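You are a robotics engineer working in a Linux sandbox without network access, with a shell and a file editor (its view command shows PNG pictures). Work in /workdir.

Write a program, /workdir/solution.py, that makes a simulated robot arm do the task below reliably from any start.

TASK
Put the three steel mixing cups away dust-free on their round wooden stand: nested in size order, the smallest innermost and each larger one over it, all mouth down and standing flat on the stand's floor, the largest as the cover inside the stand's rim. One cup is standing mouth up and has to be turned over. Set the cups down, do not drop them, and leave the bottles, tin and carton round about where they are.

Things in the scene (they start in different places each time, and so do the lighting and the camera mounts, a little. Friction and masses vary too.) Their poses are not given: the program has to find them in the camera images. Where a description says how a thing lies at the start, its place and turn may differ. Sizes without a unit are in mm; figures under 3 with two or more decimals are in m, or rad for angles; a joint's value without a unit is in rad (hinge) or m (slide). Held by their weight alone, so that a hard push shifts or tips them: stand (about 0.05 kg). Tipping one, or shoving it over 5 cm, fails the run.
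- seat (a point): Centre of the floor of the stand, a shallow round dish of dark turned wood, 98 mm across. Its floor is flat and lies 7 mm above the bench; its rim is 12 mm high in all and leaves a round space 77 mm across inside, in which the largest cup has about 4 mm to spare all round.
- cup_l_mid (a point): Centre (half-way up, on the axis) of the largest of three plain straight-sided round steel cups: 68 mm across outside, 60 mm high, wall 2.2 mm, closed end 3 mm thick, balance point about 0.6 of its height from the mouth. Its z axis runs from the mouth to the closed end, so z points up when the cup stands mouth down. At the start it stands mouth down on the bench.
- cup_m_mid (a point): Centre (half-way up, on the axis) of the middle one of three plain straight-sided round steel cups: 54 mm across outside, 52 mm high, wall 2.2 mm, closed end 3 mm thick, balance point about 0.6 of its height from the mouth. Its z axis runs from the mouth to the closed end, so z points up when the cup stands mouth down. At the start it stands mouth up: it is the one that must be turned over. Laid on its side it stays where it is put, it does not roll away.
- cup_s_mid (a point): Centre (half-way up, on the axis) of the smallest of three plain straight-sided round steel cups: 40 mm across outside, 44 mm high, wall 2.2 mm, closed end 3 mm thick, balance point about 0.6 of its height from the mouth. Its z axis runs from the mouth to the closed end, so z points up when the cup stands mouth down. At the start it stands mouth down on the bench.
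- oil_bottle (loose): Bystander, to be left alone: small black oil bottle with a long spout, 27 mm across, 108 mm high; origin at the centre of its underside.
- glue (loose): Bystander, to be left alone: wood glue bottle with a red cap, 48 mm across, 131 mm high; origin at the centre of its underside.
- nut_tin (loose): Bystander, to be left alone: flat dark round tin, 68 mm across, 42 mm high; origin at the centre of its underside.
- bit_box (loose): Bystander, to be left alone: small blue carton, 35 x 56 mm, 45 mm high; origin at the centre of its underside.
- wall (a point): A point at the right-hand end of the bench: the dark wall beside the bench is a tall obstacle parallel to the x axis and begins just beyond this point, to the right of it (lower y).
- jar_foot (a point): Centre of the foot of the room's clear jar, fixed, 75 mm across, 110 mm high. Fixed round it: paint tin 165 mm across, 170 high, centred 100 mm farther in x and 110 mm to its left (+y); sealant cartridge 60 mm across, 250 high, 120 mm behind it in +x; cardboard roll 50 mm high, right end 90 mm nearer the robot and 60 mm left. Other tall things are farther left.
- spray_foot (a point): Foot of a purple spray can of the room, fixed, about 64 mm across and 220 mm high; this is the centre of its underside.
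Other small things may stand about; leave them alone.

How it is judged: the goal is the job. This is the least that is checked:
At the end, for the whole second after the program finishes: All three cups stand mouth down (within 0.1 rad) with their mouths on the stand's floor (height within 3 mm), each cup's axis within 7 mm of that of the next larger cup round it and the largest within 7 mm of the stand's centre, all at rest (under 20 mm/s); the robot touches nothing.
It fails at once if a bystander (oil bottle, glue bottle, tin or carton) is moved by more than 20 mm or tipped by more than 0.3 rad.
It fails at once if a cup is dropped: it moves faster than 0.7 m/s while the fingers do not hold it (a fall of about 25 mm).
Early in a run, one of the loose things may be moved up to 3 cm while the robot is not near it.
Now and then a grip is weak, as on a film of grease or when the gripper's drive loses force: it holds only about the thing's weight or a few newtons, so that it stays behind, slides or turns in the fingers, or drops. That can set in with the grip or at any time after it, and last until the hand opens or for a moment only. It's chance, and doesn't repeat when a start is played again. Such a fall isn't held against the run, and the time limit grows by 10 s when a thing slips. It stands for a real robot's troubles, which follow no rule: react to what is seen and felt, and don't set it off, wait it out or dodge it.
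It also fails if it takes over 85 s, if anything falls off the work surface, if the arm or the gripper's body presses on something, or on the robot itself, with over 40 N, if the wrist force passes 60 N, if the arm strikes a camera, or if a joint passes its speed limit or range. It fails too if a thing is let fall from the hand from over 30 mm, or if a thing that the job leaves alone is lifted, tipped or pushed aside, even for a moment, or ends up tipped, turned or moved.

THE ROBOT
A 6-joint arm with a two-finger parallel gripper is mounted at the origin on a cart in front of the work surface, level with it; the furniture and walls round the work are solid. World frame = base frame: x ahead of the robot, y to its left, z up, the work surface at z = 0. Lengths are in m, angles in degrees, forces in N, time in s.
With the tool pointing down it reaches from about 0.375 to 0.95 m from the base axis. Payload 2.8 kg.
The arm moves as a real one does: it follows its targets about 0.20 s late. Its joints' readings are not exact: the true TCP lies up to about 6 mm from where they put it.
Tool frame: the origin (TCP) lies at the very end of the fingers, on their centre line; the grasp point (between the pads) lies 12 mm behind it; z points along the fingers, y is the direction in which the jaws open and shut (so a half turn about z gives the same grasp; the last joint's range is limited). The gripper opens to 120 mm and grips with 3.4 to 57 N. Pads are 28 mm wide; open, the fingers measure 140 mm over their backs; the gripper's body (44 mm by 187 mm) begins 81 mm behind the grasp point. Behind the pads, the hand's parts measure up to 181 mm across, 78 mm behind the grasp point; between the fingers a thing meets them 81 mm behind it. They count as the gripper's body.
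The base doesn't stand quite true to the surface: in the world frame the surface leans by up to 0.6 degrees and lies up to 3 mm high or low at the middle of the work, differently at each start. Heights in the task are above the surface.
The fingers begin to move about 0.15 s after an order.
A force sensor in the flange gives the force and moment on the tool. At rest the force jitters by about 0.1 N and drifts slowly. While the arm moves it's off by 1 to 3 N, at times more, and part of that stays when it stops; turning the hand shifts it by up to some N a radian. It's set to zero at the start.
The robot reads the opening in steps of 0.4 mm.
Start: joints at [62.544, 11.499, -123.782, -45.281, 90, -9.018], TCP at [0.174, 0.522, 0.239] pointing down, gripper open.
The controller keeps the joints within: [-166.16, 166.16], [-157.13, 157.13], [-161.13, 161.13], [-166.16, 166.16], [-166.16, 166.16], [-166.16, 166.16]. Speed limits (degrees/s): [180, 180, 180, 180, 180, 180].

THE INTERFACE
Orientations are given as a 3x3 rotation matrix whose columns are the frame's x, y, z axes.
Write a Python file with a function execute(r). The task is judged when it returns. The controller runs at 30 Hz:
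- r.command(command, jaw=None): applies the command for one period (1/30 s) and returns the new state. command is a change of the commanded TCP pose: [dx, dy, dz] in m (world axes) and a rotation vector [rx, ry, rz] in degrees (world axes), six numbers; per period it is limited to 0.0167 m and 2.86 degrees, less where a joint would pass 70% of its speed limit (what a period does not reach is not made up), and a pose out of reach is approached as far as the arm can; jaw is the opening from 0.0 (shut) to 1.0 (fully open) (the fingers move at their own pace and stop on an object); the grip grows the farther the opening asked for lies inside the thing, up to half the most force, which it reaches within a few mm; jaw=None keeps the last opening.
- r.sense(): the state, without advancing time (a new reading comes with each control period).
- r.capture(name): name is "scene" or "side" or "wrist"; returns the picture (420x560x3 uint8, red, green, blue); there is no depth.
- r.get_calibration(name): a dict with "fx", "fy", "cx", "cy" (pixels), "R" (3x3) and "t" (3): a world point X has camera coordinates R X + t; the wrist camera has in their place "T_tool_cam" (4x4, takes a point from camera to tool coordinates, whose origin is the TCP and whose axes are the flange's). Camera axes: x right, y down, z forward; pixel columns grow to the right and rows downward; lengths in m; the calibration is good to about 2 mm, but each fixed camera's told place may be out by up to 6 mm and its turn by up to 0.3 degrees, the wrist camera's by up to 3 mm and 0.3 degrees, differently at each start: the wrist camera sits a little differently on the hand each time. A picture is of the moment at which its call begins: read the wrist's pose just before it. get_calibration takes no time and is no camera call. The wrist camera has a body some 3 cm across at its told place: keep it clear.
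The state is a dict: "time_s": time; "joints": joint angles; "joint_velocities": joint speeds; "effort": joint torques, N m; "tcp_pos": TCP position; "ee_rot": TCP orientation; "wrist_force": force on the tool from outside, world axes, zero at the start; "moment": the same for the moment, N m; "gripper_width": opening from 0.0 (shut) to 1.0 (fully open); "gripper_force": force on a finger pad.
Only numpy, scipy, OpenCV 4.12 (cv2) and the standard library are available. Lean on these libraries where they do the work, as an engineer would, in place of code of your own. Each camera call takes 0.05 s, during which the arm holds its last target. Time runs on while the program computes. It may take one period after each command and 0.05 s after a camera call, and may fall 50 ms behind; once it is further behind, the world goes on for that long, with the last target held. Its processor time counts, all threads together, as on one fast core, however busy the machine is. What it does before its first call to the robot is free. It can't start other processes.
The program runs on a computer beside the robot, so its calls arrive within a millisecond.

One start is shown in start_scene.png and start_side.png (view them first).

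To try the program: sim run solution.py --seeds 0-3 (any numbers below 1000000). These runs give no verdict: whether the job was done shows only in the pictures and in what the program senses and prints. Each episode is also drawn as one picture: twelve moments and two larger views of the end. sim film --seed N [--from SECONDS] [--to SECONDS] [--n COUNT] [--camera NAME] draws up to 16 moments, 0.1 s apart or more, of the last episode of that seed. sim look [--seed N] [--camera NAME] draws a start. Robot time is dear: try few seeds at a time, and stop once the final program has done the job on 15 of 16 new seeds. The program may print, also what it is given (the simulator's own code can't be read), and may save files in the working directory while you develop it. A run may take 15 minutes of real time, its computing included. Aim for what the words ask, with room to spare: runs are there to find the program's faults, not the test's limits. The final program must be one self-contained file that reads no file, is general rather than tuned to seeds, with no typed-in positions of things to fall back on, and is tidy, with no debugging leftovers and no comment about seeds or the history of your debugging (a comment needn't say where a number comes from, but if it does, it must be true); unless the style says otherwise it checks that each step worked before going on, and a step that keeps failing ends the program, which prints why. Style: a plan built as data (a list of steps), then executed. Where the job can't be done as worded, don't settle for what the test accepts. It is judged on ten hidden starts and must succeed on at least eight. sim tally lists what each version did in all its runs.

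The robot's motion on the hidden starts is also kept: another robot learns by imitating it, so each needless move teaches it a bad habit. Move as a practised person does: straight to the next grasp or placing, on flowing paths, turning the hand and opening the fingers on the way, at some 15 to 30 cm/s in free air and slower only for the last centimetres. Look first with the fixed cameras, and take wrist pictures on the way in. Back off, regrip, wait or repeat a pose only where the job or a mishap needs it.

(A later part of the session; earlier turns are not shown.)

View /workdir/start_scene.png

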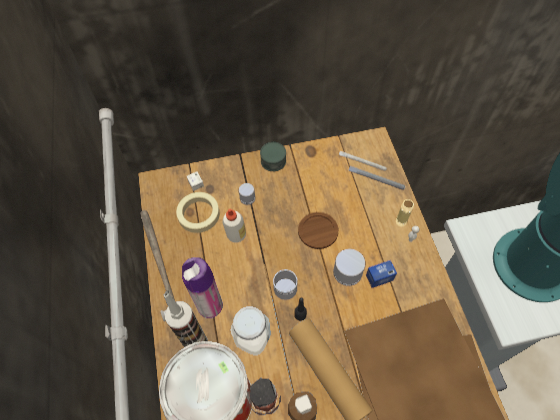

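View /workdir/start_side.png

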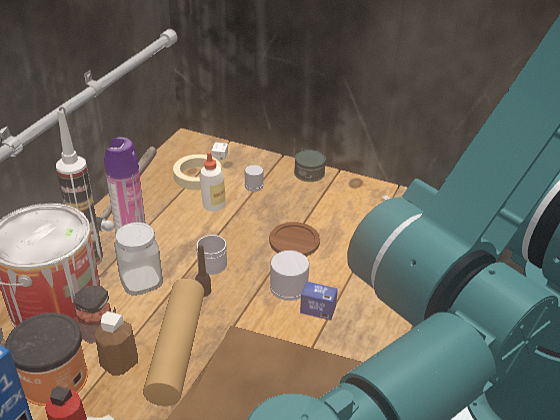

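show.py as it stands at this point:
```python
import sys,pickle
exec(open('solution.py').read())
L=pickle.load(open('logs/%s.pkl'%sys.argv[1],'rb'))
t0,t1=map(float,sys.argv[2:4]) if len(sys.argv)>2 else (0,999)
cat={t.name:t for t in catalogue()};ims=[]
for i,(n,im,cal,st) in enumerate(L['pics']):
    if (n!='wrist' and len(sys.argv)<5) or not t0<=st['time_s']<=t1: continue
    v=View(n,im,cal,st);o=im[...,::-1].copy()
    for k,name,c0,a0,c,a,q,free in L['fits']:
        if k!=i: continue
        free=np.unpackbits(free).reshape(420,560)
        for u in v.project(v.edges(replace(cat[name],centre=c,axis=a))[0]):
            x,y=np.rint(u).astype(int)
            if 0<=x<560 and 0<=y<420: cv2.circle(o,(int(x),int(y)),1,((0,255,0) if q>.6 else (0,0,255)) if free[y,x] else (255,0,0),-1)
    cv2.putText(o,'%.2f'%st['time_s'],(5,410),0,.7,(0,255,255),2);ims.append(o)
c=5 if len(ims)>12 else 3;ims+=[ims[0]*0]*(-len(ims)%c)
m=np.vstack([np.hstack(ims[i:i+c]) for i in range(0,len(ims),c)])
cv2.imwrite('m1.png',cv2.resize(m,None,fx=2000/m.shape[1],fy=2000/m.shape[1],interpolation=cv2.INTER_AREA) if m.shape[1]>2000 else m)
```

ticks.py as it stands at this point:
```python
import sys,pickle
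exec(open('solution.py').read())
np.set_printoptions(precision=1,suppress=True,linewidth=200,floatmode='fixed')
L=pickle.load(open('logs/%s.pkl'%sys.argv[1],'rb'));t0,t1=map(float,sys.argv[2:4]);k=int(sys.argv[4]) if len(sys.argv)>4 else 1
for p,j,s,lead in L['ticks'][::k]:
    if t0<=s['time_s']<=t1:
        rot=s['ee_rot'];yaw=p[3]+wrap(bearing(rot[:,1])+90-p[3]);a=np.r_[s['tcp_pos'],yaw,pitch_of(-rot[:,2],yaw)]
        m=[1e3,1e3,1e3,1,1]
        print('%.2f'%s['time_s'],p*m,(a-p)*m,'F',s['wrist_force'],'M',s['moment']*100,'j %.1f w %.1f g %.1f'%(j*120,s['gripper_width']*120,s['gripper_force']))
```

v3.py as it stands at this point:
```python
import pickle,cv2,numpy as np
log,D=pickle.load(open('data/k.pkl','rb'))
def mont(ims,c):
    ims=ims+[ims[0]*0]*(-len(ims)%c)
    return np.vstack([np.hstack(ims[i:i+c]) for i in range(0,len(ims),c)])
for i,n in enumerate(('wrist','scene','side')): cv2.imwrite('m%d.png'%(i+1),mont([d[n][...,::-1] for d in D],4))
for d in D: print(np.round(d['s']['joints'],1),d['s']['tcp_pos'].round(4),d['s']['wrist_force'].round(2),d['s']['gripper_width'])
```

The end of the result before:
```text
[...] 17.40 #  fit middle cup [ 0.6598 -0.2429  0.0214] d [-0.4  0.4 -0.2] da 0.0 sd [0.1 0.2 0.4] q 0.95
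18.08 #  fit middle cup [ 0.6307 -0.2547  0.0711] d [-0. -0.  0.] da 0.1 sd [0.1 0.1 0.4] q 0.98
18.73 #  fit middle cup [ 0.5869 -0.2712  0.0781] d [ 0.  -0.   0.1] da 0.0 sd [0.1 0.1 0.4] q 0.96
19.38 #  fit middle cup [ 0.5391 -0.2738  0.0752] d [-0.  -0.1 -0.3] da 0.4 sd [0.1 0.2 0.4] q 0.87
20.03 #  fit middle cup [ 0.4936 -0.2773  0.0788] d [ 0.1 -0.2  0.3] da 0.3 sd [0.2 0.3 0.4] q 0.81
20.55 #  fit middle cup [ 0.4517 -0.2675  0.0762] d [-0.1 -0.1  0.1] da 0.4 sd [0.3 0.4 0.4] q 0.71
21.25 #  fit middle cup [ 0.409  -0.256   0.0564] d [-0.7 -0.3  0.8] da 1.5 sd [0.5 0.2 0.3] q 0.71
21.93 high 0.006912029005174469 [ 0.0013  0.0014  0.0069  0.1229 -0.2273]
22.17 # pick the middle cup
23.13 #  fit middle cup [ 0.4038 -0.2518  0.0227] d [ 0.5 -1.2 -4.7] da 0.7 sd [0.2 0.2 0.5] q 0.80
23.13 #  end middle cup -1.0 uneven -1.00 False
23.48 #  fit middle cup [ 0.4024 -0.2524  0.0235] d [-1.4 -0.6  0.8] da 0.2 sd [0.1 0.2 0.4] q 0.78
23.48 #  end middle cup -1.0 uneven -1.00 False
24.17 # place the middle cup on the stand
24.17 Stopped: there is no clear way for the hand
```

```bash
cd /workdir; python3 show.py 3154 12 25; python3 ticks.py 3154 4.5 6.2 3;python3 ticks.py 3154 8.8 10.6 2; python3 ticks.py 3154 13.7 16.3 2;  python3 ticks.py 3154 21 24.3 2
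```

View /workdir/m1.png

View /workdir/pics/film_19_1.png

```text
4.56 [ 503.1 -405.6   76.1   89.8    0.0] [ 8.8 34.6 21.8 -0.5 -0.0] F [1.4 2.2 1.1] M [ 6.0 -0.0 -0.7] j 62.0 w 62.0 g 0.0
4.66 [ 496.0 -418.7   57.8   89.9    0.0] [12.2 32.0 30.6 -0.3  0.1] F [2.1 1.2 0.9] M [ 1.6 -2.0 -1.3] j 62.0 w 62.0 g 0.0
4.81 [ 496.2 -419.8   43.7   90.0    0.0] [ 1.9 10.8 20.1 -0.2  0.3] F [0.9 0.6 1.0] M [-6.5  0.3 -1.2] j 62.0 w 62.0 g 0.0
4.91 [ 496.2 -419.8   32.2   90.0    0.0] [-1.1  4.9 19.1 -0.1  0.4] F [ 0.1  0.7 -0.2] M [-0.9  3.9 -0.2] j 62.0 w 62.0 g 0.0
5.01 [ 496.2 -419.8   23.3   90.0    0.0] [-0.1  2.0 18.7 -0.0  0.1] F [1.0 1.4 1.2] M [ 0.2 -1.4 -2.1] j 62.0 w 62.0 g 0.0
5.11 [ 496.2 -419.8   15.3   90.0    0.0] [-0.2  1.6 16.2  0.0  0.1] F [1.0 1.6 1.1] M [ 3.1  0.4 -0.4] j 62.0 w 62.0 g 0.0
5.21 [ 496.2 -419.8    7.9   90.0    0.0] [ 0.0  1.0 14.9  0.0  0.1] F [1.6 1.6 0.8] M [ 2.9 -1.3 -1.8] j 62.0 w 62.0 g 0.0
5.31 [ 496.2 -419.8    7.1   90.0    0.0] [0.1 0.6 7.6 0.0 0.1] F [0.9 1.7 0.8] M [ 2.5 -1.5 -1.6] j 62.0 w 62.0 g 0.0
5.41 [ 496.2 -419.8    7.1   90.0    0.0] [-0.4  0.8  2.1  0.0  0.1] F [0.7 0.7 0.4] M [ 3.8 -0.1 -0.9] j 32.0 w 62.0 g 0.0
5.51 [ 496.2 -419.8    7.1   90.0    0.0] [0.0 0.3 1.0 0.0 0.0] F [0.9 1.2 0.8] M [ 1.7 -0.2 -1.8] j 32.0 w 60.9 g 0.0
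5.61 [ 496.2 -419.8    7.1   90.0    0.0] [ 0.4  0.0  0.8  0.0 -0.0] F [1.1 2.1 0.7] M [  6.7 -11.5   0.2] j 32.0 w 40.7 g 0.2
5.71 [ 496.2 -419.8    7.1   90.0    0.0] [ 0.4 -0.1  0.8  0.0 -0.0] F [-0.5  2.7  3.1] M [31.2 20.8 -1.0] j 32.0 w 39.6 g 28.4
8.82 [466.1  -1.8  58.7  90.0  -1.7] [ -5.6 -17.9  25.0  -0.2   0.1] F [0.8 0.5 0.3] M [ 8.5 -2.7  0.2] j 32.0 w 39.6 g 28.4
8.89 [466.5  -0.7  53.0  90.0  -1.7] [ -3.8 -12.6  23.1  -0.1   0.1] F [ 0.7  1.3 -0.3] M [ 8.7 -1.9  0.4] j 32.0 w 39.6 g 28.4
8.96 [466.7  -0.2  48.5  90.0  -1.7] [-2.5 -8.7 20.3 -0.1  0.1] F [ 0.1  2.1 -0.5] M [ 7.5 -0.6  0.8] j 32.0 w 39.6 g 28.4
9.03 [466.8  -0.0  44.9  90.0  -1.7] [-1.6 -6.1 17.3 -0.1  0.1] F [ 0.9  0.5 -0.7] M [ 6.1 -0.7  0.4] j 32.0 w 39.6 g 28.4
9.09 [466.9   0.1  41.6  90.0  -1.7] [-1.1 -4.6 15.1 -0.2  0.1] F [ 0.9  1.1 -0.5] M [ 6.3  0.1 -2.0] j 32.0 w 39.6 g 28.4
9.21 [467.0  -1.0  38.9  90.0  -1.8] [-0.0 -1.8  9.9 -0.2  0.1] F [1.0 1.5 0.9] M [ 5.1 -1.9 -0.8] j 32.0 w 39.6 g 28.4
9.28 [467.0  -1.0  35.6  90.0  -1.8] [-0.2 -1.0  9.2 -0.1  0.1] F [ 0.4  2.1 -1.0] M [ 5.0  1.8 -0.0] j 32.0 w 39.6 g 28.4
9.34 [467.0  -1.0  32.5  90.0  -1.8] [ 0.1 -0.7  9.5 -0.1  0.0] F [0.7 1.1 0.6] M [ 5.0 -0.2 -0.3] j 32.0 w 39.6 g 28.4
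9.41 [467.0  -1.0  30.0  90.0  -1.8] [ 0.3 -0.6  9.0 -0.1  0.0] F [ 1.0  1.8 -0.3] M [ 4.3  0.4 -0.4] j 32.0 w 39.6 g 28.4
9.47 [467.0  -1.0  27.9  90.0  -1.8] [ 0.2 -0.4  7.9 -0.0  0.0] F [1.2 1.1 0.1] M [ 4.4 -0.8 -0.7] j 32.0 w 39.6 g 28.4
9.54 [467.0  -1.0  26.1  90.0  -1.8] [ 0.1 -0.2  6.6 -0.0  0.0] F [0.9 2.1 0.2] M [ 5.8 -0.2 -0.5] j 32.0 w 39.6 g 28.4
9.61 [467.0  -1.0  24.7  90.0  -1.8] [ 0.0 -0.1  5.5 -0.0  0.0] F [0.8 1.6 0.6] M [ 5.4 -0.8 -0.7] j 32.0 w 39.6 g 28.4
9.68 [467.0  -1.0  23.4  90.0  -1.8] [-0.0  0.0  4.6  0.0  0.0] F [ 1.7  1.7 -0.2] M [ 4.8 -1.2 -0.8] j 32.0 w 39.6 g 28.4
9.74 [467.0  -1.0  22.2  90.0  -1.8] [-0.0  0.1  4.0  0.0  0.0] F [1.0 1.4 1.1] M [ 6.2 -0.3 -0.3] j 32.0 w 39.6 g 28.4
9.81 [467.0  -1.0  21.0  90.0  -1.8] [0.0 0.1 3.8 0.0 0.0] F [0.5 1.0 0.7] M [4.9 0.6 0.3] j 32.0 w 39.6 g 28.4
9.88 [467.0  -1.0  19.8  90.0  -1.8] [0.1 0.1 3.6 0.0 0.0] F [ 0.5  1.4 -0.0] M [ 4.5  1.3 -0.3] j 32.0 w 39.6 g 28.4
9.94 [467.0  -1.0  18.6  90.0  -1.8] [0.1 0.1 3.6 0.0 0.0] F [ 0.5  1.2 -0.2] M [ 3.9  0.3 -0.4] j 32.0 w 39.6 g 28.4
10.01 [467.0  -1.0  17.4  90.0  -1.8] [ 0.1  0.1  3.6  0.0 -0.0] F [ 1.1  1.2 -0.0] M [ 5.0 -0.7 -1.6] j 32.0 w 39.6 g 28.4
10.07 [467.0  -1.0  16.2  90.0  -1.8] [ 0.1  0.1  3.5  0.0 -0.0] F [1.6 1.1 0.5] M [ 4.9 -0.1 -1.0] j 32.0 w 39.6 g 28.4
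10.14 [467.0  -1.0  15.0  90.0  -1.8] [ 0.1  0.1  3.5  0.0 -0.0] F [1.7 0.9 0.8] M [ 5.9 -1.4 -1.8] j 32.0 w 39.6 g 28.4
10.21 [467.0  -1.0  13.8  90.0  -1.8] [ 0.1  0.1  3.5  0.0 -0.0] F [1.6 1.0 0.2] M [ 4.1 -0.7 -1.8] j 32.0 w 39.6 g 28.4
10.28 [467.0  -1.0  18.4  90.0  -1.8] [ 0.3 -0.2 -1.7  0.0 -0.1] F [-3.0  0.5  8.9] M [ 9.5 88.3  2.3] j 32.0 w 39.6 g 28.5
10.34 [467.0  -1.0  18.4  90.0  -1.8] [ 0.8 -0.3 -1.8  0.0 -0.1] F [-3.5  1.0 14.3] M [ 13.7 110.2  -1.6] j 62.0 w 39.6 g 28.5
10.41 [467.0  -1.0  18.4  90.0  -1.8] [ 0.8 -0.3 -1.8  0.0 -0.1] F [-3.7  0.9 13.9] M [  6.4 110.5   0.0] j 62.0 w 39.6 g 28.5
10.47 [467.0  -1.0  18.4  90.0  -1.8] [ 0.6 -0.1 -2.5  0.0 -0.0] F [2.4 1.6 1.0] M [ 4.1 -9.1 -0.3] j 62.0 w 45.6 g 0.0
10.54 [467.0  -1.0  19.2  90.0  -1.8] [ 0.5  0.0 -3.0  0.0 -0.0] F [ 0.7  1.7 -0.2] M [ 6.6  0.5 -1.1] j 62.0 w 57.6 g 0.0
13.74 [ 669.1 -242.6   14.2   60.0   45.0] [-0.2  0.3  1.0  0.0 -0.0] F [-0.6 -0.5 -1.3] M [-52.0  31.1   0.6] j 46.0 w 75.9 g 0.0
13.81 [ 669.1 -242.6   14.2   60.0   45.0] [ 0.1  0.0  0.9  0.0 -0.0] F [-0.2 -0.6 -1.9] M [-52.2  30.3  -0.9] j 46.0 w 69.9 g 0.0
13.88 [ 669.1 -242.6   14.2   60.0   45.0] [ 0.5 -0.1  1.0 -0.0  0.0] F [ 0.8 -0.1 -0.7] M [-44.4  16.9  -5.9] j 46.0 w 54.6 g 0.1
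13.94 [ 669.1 -242.6   14.2   60.0   45.0] [ 0.5 -0.0  0.9 -0.0  0.0] F [-1.8 -0.4 -0.4] M [-23.0  42.7  17.0] j 46.0 w 53.4 g 28.5
14.01 [ 669.1 -242.6   15.0   60.0   45.0] [ 0.5 -0.0  0.2 -0.0  0.1] F [-1.9 -0.3  0.5] M [-13.9  39.7  17.2] j 46.0 w 53.4 g 28.5
14.07 [ 669.1 -242.6   18.9   60.0   45.0] [ 0.5 -0.1 -3.7 -0.0  0.1] F [-2.2 -0.0  1.0] M [-10.9  40.6  20.1] j 46.0 w 53.4 g 28.5
14.14 [ 669.1 -242.6   25.9   60.0   45.0] [  0.5  -0.1 -10.7  -0.0   0.1] F [-2.5 -0.4  0.9] M [-11.7  41.6  20.9] j 46.0 w 53.4 g 28.5
14.21 [ 669.1 -242.6   35.8   60.0   45.0] [  0.4  -0.1 -20.6  -0.0   0.0] F [ 0.4 -0.1 -2.2] M [-53.2  22.3  -9.8] j 46.0 w 53.4 g 28.5
14.28 [ 667.2 -243.2   42.7   59.7   44.2] [  1.9   0.5 -24.5   0.3   0.7] F [-1.8  0.1 -4.4] M [-69.2  44.4   6.2] j 46.0 w 53.4 g 17.6
14.34 [ 665.9 -243.6   44.1   59.6   43.7] [  4.4  -0.1 -16.7   0.5   1.2] F [-1.6 -1.3 -3.2] M [-74.0  43.9  -0.9] j 46.0 w 53.4 g 16.0
14.57 [ 665.9 -243.6   43.5   59.6   43.8] [ 1.1 -1.0 -0.3  0.1  0.1] F [-0.6 -0.2 -3.1] M [-65.8  43.3   1.3] j 46.0 w 53.4 g 16.0
14.64 [ 665.9 -243.6   40.7   59.6   44.3] [ 0.4 -0.7  2.7  0.0 -0.5] F [-0.8 -0.2 -2.6] M [-66.2  43.0   1.5] j 46.0 w 53.4 g 16.0
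14.71 [ 665.9 -243.6   38.0   59.6   44.8] [ 0.3 -0.6  5.3  0.0 -1.1] F [-0.2 -0.6 -2.9] M [-67.9  40.6  -2.0] j 46.0 w 53.4 g 16.0
14.78 [ 665.9 -243.7   35.7   59.6   45.3] [ 0.2 -0.3  7.5  0.0 -1.5] F [-0.6 -0.8 -4.0] M [-72.7  48.2   2.3] j 46.0 w 53.4 g 16.0
14.84 [ 665.9 -243.7   33.5   59.6   45.6] [ 1.2 -0.2 10.4  0.0 -1.3] F [ 0.1 -0.3 -1.4] M [-62.4  30.9  -4.1] j 46.0 w 53.4 g 16.0
14.91 [ 665.9 -243.7   31.2   59.6   45.7] [-0.2  0.5  9.1  0.0 -0.9] F [-1.4 -0.9 -1.7] M [-66.3  40.4   2.1] j 46.0 w 53.4 g 16.0
14.97 [ 665.9 -243.7   29.2   59.6   45.7] [-2.1  1.8  6.2  0.0 -0.5] F [-0.7 -0.9 -3.4] M [-69.5  49.2   4.6] j 46.0 w 53.4 g 16.0
15.04 [ 665.9 -243.7   27.4   59.6   45.7] [-2.1  1.8  5.0 -0.0 -0.3] F [-1.2 -0.7 -3.2] M [-70.6  43.3   1.6] j 46.0 w 53.4 g 16.0
15.11 [ 665.9 -243.7   25.8   59.6   45.7] [-1.6  1.4  4.6 -0.0 -0.1] F [-1.0 -2.4 -1.8] M [-68.3  37.8  -2.0] j 46.0 w 53.4 g 16.0
15.18 [ 665.9 -243.7   24.4   59.6   45.7] [-1.7  1.4  3.7 -0.0 -0.0] F [-0.4 -0.9 -3.0] M [-70.2  41.6  -0.4] j 46.0 w 53.4 g 16.0
15.24 [ 665.9 -243.7   23.0   59.6   45.7] [-1.7  1.5  3.0 -0.0  0.0] F [-0.6 -0.2 -3.8] M [-70.4  44.8   1.5] j 46.0 w 53.4 g 16.0
15.31 [ 665.9 -243.7   21.7   59.6   45.7] [-1.1  1.0  3.2 -0.0  0.0] F [-1.1 -0.5 -3.3] M [-69.8  42.1   0.3] j 46.0 w 53.4 g 16.0
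15.38 [ 665.9 -243.7   20.4   59.6   45.7] [-0.6  0.7  3.5 -0.0  0.0] F [-0.4 -1.4 -2.5] M [-68.7  41.0  -0.8] j 46.0 w 53.4 g 16.0
15.44 [ 665.9 -243.7   19.0   59.6   45.7] [-0.5  0.5  3.5  0.0  0.0] F [-0.3 -0.9 -1.9] M [-68.8  41.5  -0.5] j 46.0 w 53.4 g 16.0
15.51 [ 665.9 -243.7   17.8   59.6   45.7] [-0.0  0.5  4.1 -0.0  0.1] F [-2.4 -0.3  0.1] M [-17.5  53.9  25.8] j 46.0 w 53.4 g 16.0
15.57 [ 665.9 -243.7   16.9   59.6   45.7] [ 0.3  0.3  3.9 -0.0  0.1] F [-2.8 -0.6 -0.1] M [-21.1  51.6  23.9] j 46.0 w 53.4 g 16.0
15.64 [ 665.9 -243.7   16.8   59.6   45.7] [ 0.2  0.2  2.6 -0.0  0.1] F [-2.9 -1.0 -0.4] M [-24.6  48.9  20.5] j 46.0 w 53.4 g 16.0
15.71 [ 665.9 -243.7   16.8   59.6   45.7] [ 0.2  0.3  1.6 -0.0  0.1] F [-2.7 -0.7 -0.1] M [-26.2  46.3  17.8] j 46.0 w 53.4 g 16.0
15.78 [ 665.9 -243.7   16.8   59.6   45.7] [ 0.2  0.2  0.9 -0.0  0.1] F [-2.4 -0.2 -0.5] M [-26.4  46.8  19.8] j 46.0 w 53.4 g 16.0
15.84 [ 665.9 -243.7   16.8   59.6   45.7] [ 0.2  0.2  0.6 -0.0  0.1] F [-2.8 -0.6 -0.2] M [-25.6  50.1  21.5] j 76.0 w 53.4 g 16.0
15.91 [ 665.9 -243.7   16.8   59.6   45.7] [ 0.2  0.2  0.5 -0.0  0.1] F [-3.1  0.2 -0.2] M [-24.5  50.5  23.6] j 76.0 w 53.4 g 16.0
15.97 [ 665.9 -243.7   16.8   59.6   45.7] [ 0.2  0.2  0.4 -0.0  0.1] F [-1.7 -1.1 -1.6] M [-56.6  31.3  -2.6] j 76.0 w 54.6 g 0.2
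16.04 [ 665.9 -243.7   16.8   59.6   45.7] [0.3 0.2 0.4 0.0 0.1] F [-2.1 -0.9 -1.4] M [-50.9  31.1   1.9] j 76.0 w 66.5 g 0.0
16.11 [ 665.9 -243.7   16.8   59.6   45.7] [ 0.3  0.1  0.3 -0.0  0.1] F [-1.8 -1.6 -1.0] M [-51.2  30.7   0.2] j 76.0 w 73.6 g 0.0
16.18 [ 665.9 -243.7   16.8   59.6   45.7] [0.3 0.2 0.3 0.0 0.1] F [-1.7 -1.3 -1.2] M [-51.5  30.0   0.8] j 76.0 w 75.5 g 0.0
16.24 [ 665.9 -243.7   16.8   59.6   45.7] [0.3 0.2 0.3 0.0 0.1] F [-1.9 -1.0 -0.9] M [-50.4  29.7  -0.3] j 76.0 w 75.9 g 0.0
21.02 [ 409.4 -250.2   53.9 -146.0  -44.3] [13.9 -6.0 11.6  8.9  4.2] F [-3.5  4.4  0.2] M [-41.1  61.6  -3.8] j 46.0 w 53.1 g 28.4
21.08 [ 407.6 -249.4   50.5 -147.5  -44.9] [11.2 -4.9 11.0  7.1  3.4] F [-4.1  4.9 -0.8] M [-37.2  68.3  -3.4] j 46.0 w 53.1 g 28.4
21.15 [ 406.3 -248.8   47.2 -148.5  -45.4] [ 9.0 -4.1 10.8  5.6  2.7] F [-3.0  5.1 -1.4] M [-36.6  68.4  -2.6] j 46.0 w 53.1 g 28.4
21.22 [ 405.4 -248.4   43.8 -149.2  -45.7] [ 7.3 -3.5 11.0  4.3  2.1] F [-4.2  4.9  0.0] M [-35.3  72.3  -2.1] j 46.0 w 53.1 g 28.4
21.33 [ 405.4 -247.9   39.2 -149.7  -45.2] [ 4.4 -2.8 10.0  2.4  0.6] F [-3.6  5.5 -0.2] M [-32.1  73.4  -3.8] j 46.0 w 53.1 g 28.4
21.40 [ 405.2 -247.8   35.8 -149.9  -44.5] [ 3.3 -2.4 10.3  1.8 -0.4] F [-4.0  4.9 -0.4] M [-33.4  81.4  -0.3] j 46.0 w 53.1 g 28.4
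21.47 [ 405.1 -247.7   32.5 -150.0  -44.5] [ 3.6 -2.3 11.6  1.3 -0.3] F [-3.5  5.4  0.2] M [-29.7  74.1  -4.8] j 46.0 w 53.1 g 28.4
21.53 [ 405.1 -247.7   29.2 -150.0  -44.5] [ 3.4 -2.4 12.6  0.9 -0.3] F [-3.0  5.3  0.9] M [-33.0  71.1  -6.3] j 46.0 w 53.1 g 28.4
21.60 [ 405.1 -247.7   26.4 -150.0  -44.5] [ 2.6 -1.5 12.2  0.6 -0.1] F [-3.8  4.7  0.2] M [-30.7  73.5  -3.1] j 46.0 w 53.1 g 28.4
21.67 [ 405.1 -247.7   24.0 -150.0  -44.5] [ 1.6 -0.1 10.8  0.4 -0.1] F [-3.6  4.7  0.7] M [-33.4  75.5  -6.2] j 46.0 w 53.1 g 28.4
21.73 [ 405.1 -247.7   22.1 -150.0  -44.5] [ 0.7  1.7  8.8  0.3 -0.0] F [-2.9  5.5  0.6] M [-25.6  76.1   1.0] j 46.0 w 53.1 g 28.4
21.80 [ 405.1 -247.7   20.5 -150.0  -44.5] [ 0.6  1.6  7.2  0.2 -0.0] F [-3.2  5.4  0.4] M [-31.6  76.1  -4.4] j 46.0 w 53.1 g 28.4
21.87 [ 405.1 -247.7   19.1 -150.0  -44.5] [ 0.7  1.5  5.9  0.2 -0.0] F [-3.6  4.8  0.4] M [-29.7  74.0  -4.3] j 46.0 w 53.1 g 28.4
21.93 [ 405.1 -247.7   25.8 -150.0  -44.5] [ 1.3  1.4 -1.5  0.1 -0.2] F [-9.5  7.2 10.9] M [82.3 44.3 59.4] j 46.0 w 53.1 g 28.4
22.00 [ 405.1 -247.7   25.8 -150.0  -44.5] [ 1.7  1.3 -1.6  0.0 -0.4] F [-10.2   7.8  16.0] M [134.5 -13.1  75.3] j 76.0 w 53.1 g 28.5
22.07 [ 405.1 -247.7   25.8 -150.0  -44.5] [ 1.7  1.3 -1.6  0.1 -0.4] F [-9.1  8.3 14.7] M [124.6  10.3  74.3] j 76.0 w 53.1 g 28.5
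22.13 [ 405.1 -247.7   25.8 -150.0  -44.5] [ 0.9  0.1 -2.7  0.1 -0.0] F [-2.4  4.9  0.4] M [-24.2  49.4 -10.3] j 76.0 w 59.4 g 0.0
22.20 [ 405.1 -247.7   25.7 -150.0  -44.3] [ 1.2  0.0 -1.7  0.1 -0.2] F [-2.6  5.2  2.1] M [-14.9  45.0  -4.3] j 76.0 w 71.4 g 0.0
22.27 [ 405.0 -247.8   25.6 -150.0  -43.3] [ 1.1 -0.3 -1.2  0.1 -1.2] F [-3.1  5.1  1.1] M [-19.8  57.1  -2.9] j 76.0 w 74.8 g 0.0
22.33 [ 404.9 -247.9   25.4 -150.0  -41.4] [ 1.0 -1.2 -0.6  0.0 -2.9] F [-2.8  6.0  1.3] M [-18.9  53.3  -3.9] j 76.0 w 75.9 g 0.0
22.40 [ 404.8 -248.0   25.1 -150.0  -38.7] [-0.3 -3.0 -0.7 -0.3 -4.8] F [-4.0  4.9  0.9] M [-24.6  57.1  -7.7] j 76.0 w 75.9 g 0.0
22.47 [ 404.6 -248.2   24.7 -150.0  -35.1] [-1.2 -2.2 -1.2 -0.4 -7.0] F [-2.8  5.3  1.7] M [-18.7  54.6  -4.3] j 76.0 w 75.9 g 0.0
22.53 [ 404.3 -248.5   24.2 -150.0  -30.8] [-1.8 -1.4 -1.9 -0.4 -9.3] F [-3.7  5.7  0.5] M [-19.0  55.1  -4.3] j 76.0 w 75.9 g 0.0
22.60 [ 404.0 -248.7   23.7 -150.0  -25.8] [ -1.7  -1.2  -1.9  -0.3 -11.4] F [-3.2  5.8  1.4] M [-18.5  48.0  -7.8] j 76.0 w 75.9 g 0.0
22.67 [ 403.6 -249.1   23.3 -150.0  -20.8] [ -1.9  -0.5  -1.9  -0.3 -12.8] F [-2.9  4.6  0.8] M [-16.6  49.1  -5.4] j 76.0 w 75.9 g 0.0
22.73 [ 403.3 -249.4   22.9 -150.0  -15.8] [ -1.8   0.2  -1.0  -0.3 -13.6] F [-2.1  3.5  1.5] M [-17.5  34.5  -9.2] j 76.0 w 75.9 g 0.0
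22.80 [ 402.9 -249.7   22.6 -150.0  -10.8] [ -2.9   2.2  -2.0  -0.2 -14.0] F [-3.3  6.6  0.9] M [-7.6 37.2 -5.9] j 76.0 w 75.9 g 0.0
22.87 [ 402.5 -250.0   22.3 -150.0   -5.8] [ -2.8   2.3  -2.3  -0.2 -14.2] F [-1.4  5.7  1.5] M [-7.9 25.7 -9.0] j 76.0 w 75.9 g 0.0
22.93 [ 402.1 -250.3   22.1 -150.0   -0.8] [ -2.8   2.4  -2.7  -0.3 -14.4] F [-1.3  6.1  2.0] M [-6.0 21.0 -8.9] j 76.0 w 75.9 g 0.0
23.00 [ 401.7 -250.7   21.9 -150.0    4.2] [ -3.0   2.5  -3.0  -0.3 -14.5] F [-2.4  6.4  1.9] M [-2.8 16.1 -9.4] j 76.0 w 75.9 g 0.0
23.07 [ 401.3 -251.0   21.8 -150.0    9.2] [ -3.2   2.5  -3.4  -0.4 -14.5] F [-1.5  6.6  1.1] M [ 0.2  9.5 -9.8] j 76.0 w 75.9 g 0.0
23.13 [ 400.9 -251.3   21.8 -150.0   14.2] [ -3.4   2.6  -3.7  -0.4 -14.6] F [-1.9  6.2  0.0] M [ 3.9  0.5 -9.7] j 76.0 w 75.9 g 0.0
23.25 [ 401.1 -252.7   17.1 -150.7   19.2] [ -3.3   3.9   1.1   0.3 -11.5] F [-0.2  6.6  0.8] M [ 14.7 -17.4  -9.8] j 76.0 w 75.9 g 0.0
23.32 [ 400.7 -253.0   17.1 -150.7   24.2] [ -3.8   3.0   0.8  -0.0 -12.6] F [-2.0  5.8  1.1] M [  5.1 -11.9 -10.7] j 76.0 w 75.9 g 0.0
23.38 [ 400.4 -253.3   17.2 -150.7   29.2] [ -4.8   2.9  -1.6  -0.3 -13.5] F [-0.7  7.1  0.5] M [ 12.8 -19.1 -12.5] j 76.0 w 75.9 g 0.0
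23.45 [ 400.1 -253.6   17.3 -150.7   34.1] [ -5.3   2.8  -3.4  -0.5 -13.8] F [-1.3  7.2  0.6] M [ 13.0 -25.0 -12.5] j 76.0 w 75.9 g 0.0
23.57 [ 398.5 -254.5   18.3 -150.5   38.2] [-4.0  3.1 -5.6 -0.9 -9.9] F [-1.1  7.1 -1.0] M [ 17.7 -38.2 -11.7] j 76.0 w 75.9 g 0.0
23.63 [ 398.3 -254.6   18.4 -150.5   41.3] [-3.2  2.9 -5.0 -0.8 -9.4] F [-0.3  6.8 -0.6] M [ 20.6 -42.7 -11.2] j 76.0 w 75.9 g 0.0
23.70 [ 398.2 -254.7   18.5 -150.5   43.5] [-4.2  2.3 -4.2 -0.8 -8.3] F [ 0.0  7.3 -1.3] M [ 20.4 -45.8 -11.0] j 76.0 w 75.9 g 0.0
23.77 [ 398.1 -254.8   18.6 -150.5   44.8] [-4.2  2.0 -2.7 -0.7 -6.6] F [-0.4  7.0 -1.7] M [ 25.0 -48.7 -13.2] j 76.0 w 75.9 g 0.0
23.83 [ 398.1 -254.8   18.6 -150.5   45.0] [-3.0  0.9 -0.5 -0.6 -4.5] F [ 0.5  6.3 -1.0] M [ 22.6 -49.5  -8.6] j 46.0 w 75.9 g 0.0
23.90 [ 398.1 -254.8   18.6 -150.5   45.0] [-2.4  0.5  0.5 -0.6 -2.7] F [ 0.1  7.2 -1.9] M [ 24.2 -56.6  -9.9] j 46.0 w 75.9 g 0.0
23.97 [ 398.1 -254.8   18.6 -150.5   45.0] [-2.8  0.6  0.7 -0.5 -1.6] F [ 0.2  8.0 -1.6] M [ 25.1 -56.0 -11.7] j 46.0 w 74.8 g 0.0
24.03 [ 398.1 -254.8   18.6 -150.5   45.0] [-3.0  0.3  0.9 -0.4 -0.9] F [-0.2  7.0 -2.1] M [ 25.9 -53.4 -12.5] j 46.0 w 62.4 g 0.0
24.10 [ 398.1 -254.8   18.6 -150.5   45.0] [-2.6  0.1  0.8 -0.3 -0.5] F [-2.2  7.5  1.2] M [ 32.9  -3.6 -33.9] j 46.0 w 53.4 g 28.5
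24.17 [ 398.1 -254.8   18.6 -150.5   45.0] [-2.3 -0.0  0.9 -0.2 -0.2] F [-3.9 10.2  6.2] M [ 30.1  75.8 -61.5] j 46.0 w 53.4 g 28.5
```

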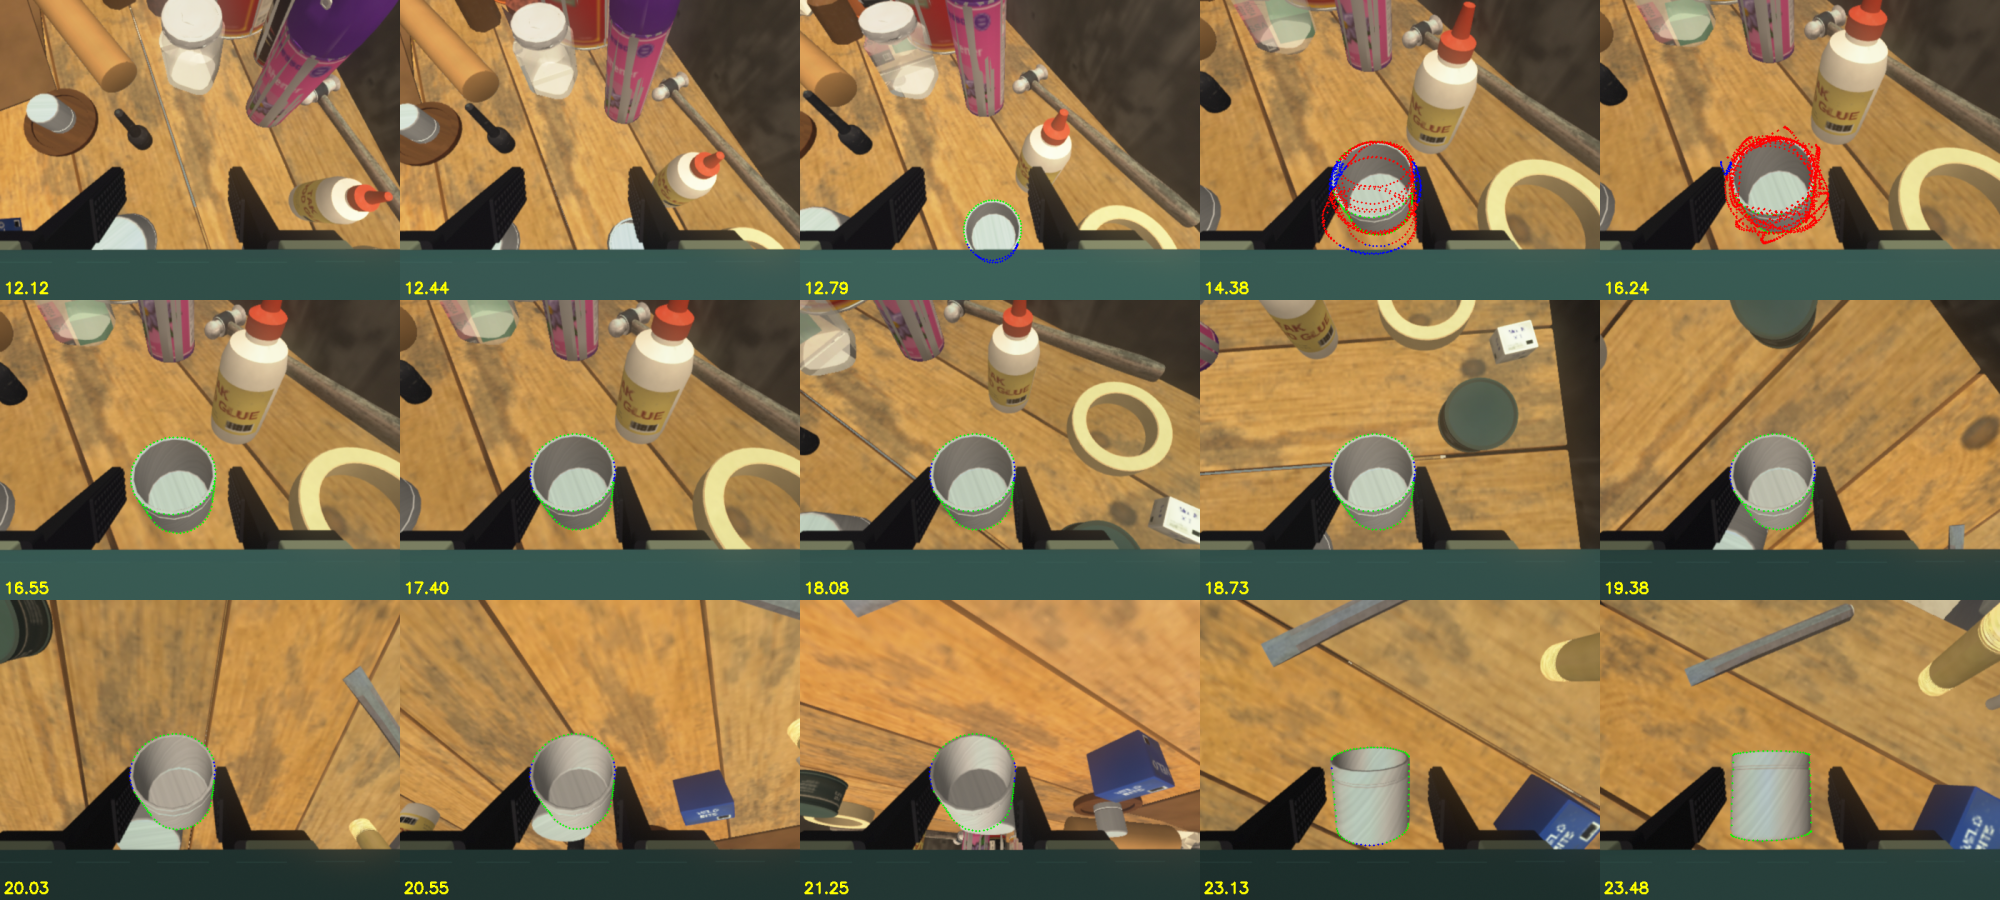

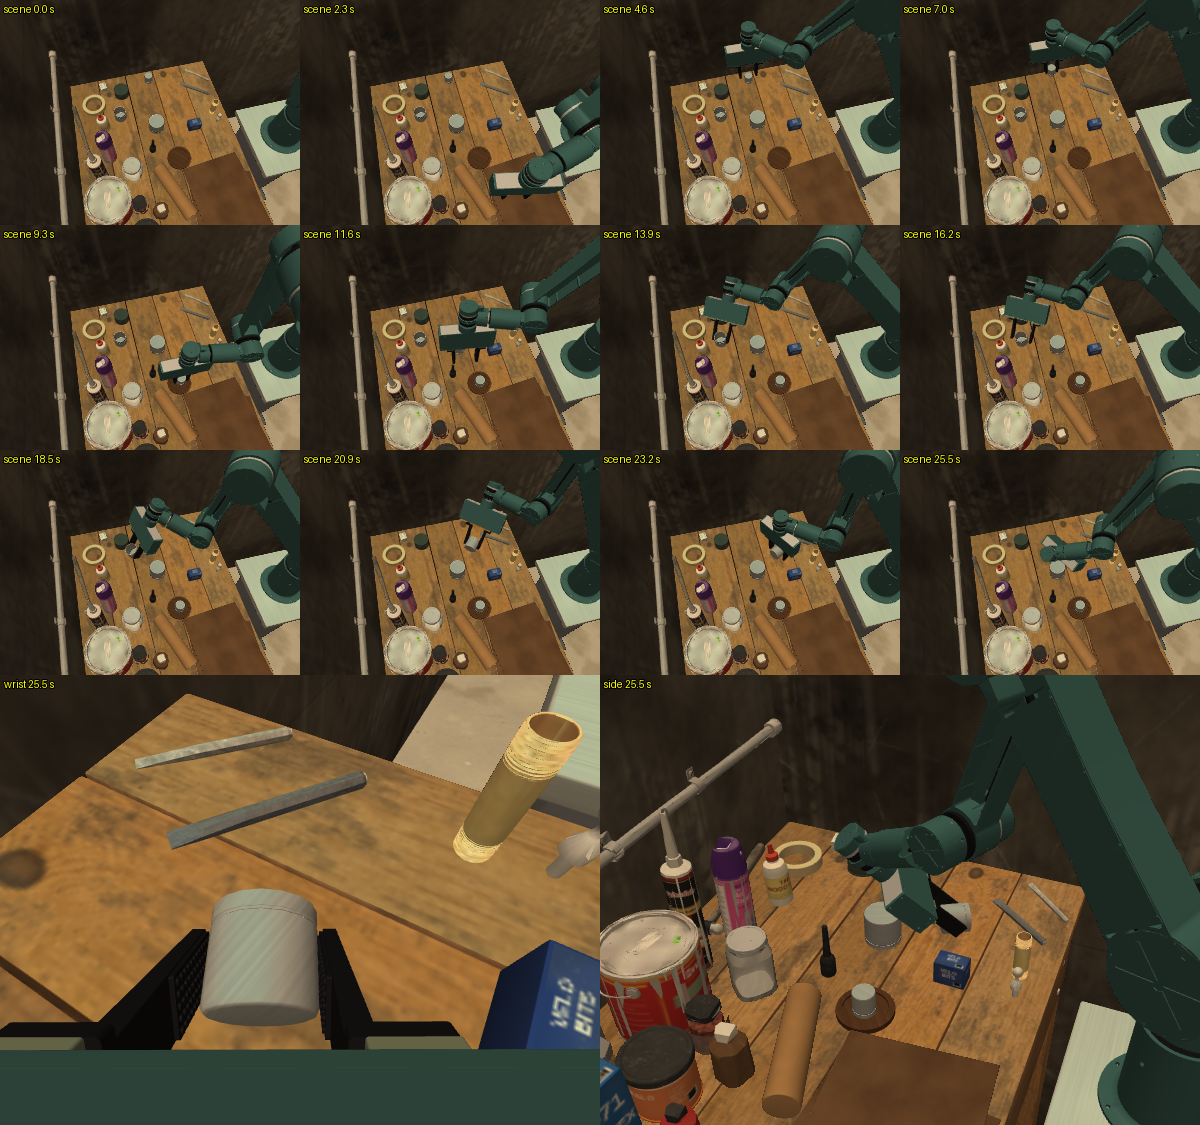

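```bash
cd /workdir; cat > st.py <<'E'
import pickle
exec(open('solution.py').read())
np.set_printoptions(precision=1,suppress=True,linewidth=200)
log,D=pickle.load(open('data/k.pkl','rb'))
L=pickle.load(open('logs/3154.pkl','rb'))
b=Bench(*[View(n,D[3][n] if 0 else D[0][n],D[0][n+'_cal'],D[0]['s']) for n in('scene','side')])
V=[View('wrist',d['wrist'],d['wrist_cal'],d['s']) for d in D[2:]]+[View(n,im,c,s) for n,im,c,s in L['pics'] if n=='wrist' and 7.8<s['time_s']<12.5]
for v in V:
    v.hide_fingers();o=[]
    for t in (b.stand,*b.cups):
        c,sc,seen=v.search(t,.036,.004)
        if seen<.7 or sc<.6: continue
        f,cov,q=v.fit(replace(t,centre=c),spread(.01));f,cov,q=v.fit(f,spread(.02))
        o.append('%s %s b%.1f q%.2f'%(t.name[:3],f.centre[:2]*1e3,f.bottom*1e3,q))
    print(v.eye*1e3,' | '.join(o))
ims=[V[5].rgb[90:210,230:370],V[8].rgb[0:120,60:200]]+[v.rgb[90:210,60:200] for v in V[-2:-1]]
cv2.imwrite('m1.png',np.hstack([cv2.resize(np.clip(i[...,::-1]*1.4,0,255),None,fx=4.5,fy=4.5,interpolation=cv2.INTER_CUBIC) for i in ims]))
E
python3 st.py
```

View /workdir/m1.png

```text
[551.2 101.2 531.5] sta [464.8  -0.2] b-7.1 q1.00 | mid [ 670.3 -255.9] b-14.4 q1.00 | lar [ 513.5 -189. ] b-16.3 q1.00
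[ 569.6 -160.8  471.6] sta [463.5   5.4] b-8.9 q1.00 | sma [ 495.1 -425.9] b-21.3 q1.00 | mid [ 668.8 -247.1] b-10.8 q0.99 | lar [ 512.5 -179.8] b-15.3 q1.00
[ 569.7 -160.9  341.8] sma [ 496.5 -421.1] b-9.0 q0.98 | lar [ 512.8 -179.2] b-10.8 q1.00
[ 487.  -212.8  371.4] mid [ 673.6 -247.4] b-10.4 q1.00 | lar [ 517.5 -179.7] b-10.8 q0.97
[487.1 -76.6 371. ] sma [ 500.7 -429. ] b-14.7 q1.00 | mid [ 671.9 -248.9] b-7.8 q1.00 | lar [ 517.1 -182.5] b-10.5 q1.00
[ 487.  -309.5  275.6] sta [468.1  10. ] b-7.6 q0.97
[ 619.7 -160.9  371.6] sma [ 492.9 -426.4] b-17.3 q1.00 | mid [ 668.3 -247. ] b-9.3 q1.00 | lar [ 511.5 -179.6] b-11.8 q1.00
[ 483.4 -160.8  371. ] mid [ 670.5 -247.2] b-9.6 q1.00
[ 659.8 -160.8  339.7] sta [462.9   6.2] b-7.4 q1.00
[ 446.7 -118.9  268.6] lar [ 513.7 -181.1] b-7.2 q0.80
[452.8 -59.5 268.8] sta [464.1   1.8] b-3.9 q1.00
[465.7   1.2 268.3] sta [463.9   0.8] b-3.5 q0.98
[482.   70.5 216. ] sta [464.1  -0.3] b-2.1 q0.79
[ 612.2 -164.4  313.3] sta [461.2   4.4] b-7.1 q0.83
[ 636.9 -226.7  308.6] 
[ WARN:0@2.372] global loadsave.cpp:1063 imwrite_ Unsupported depth image for selected encoder is fallbacked to CV_8U.
```

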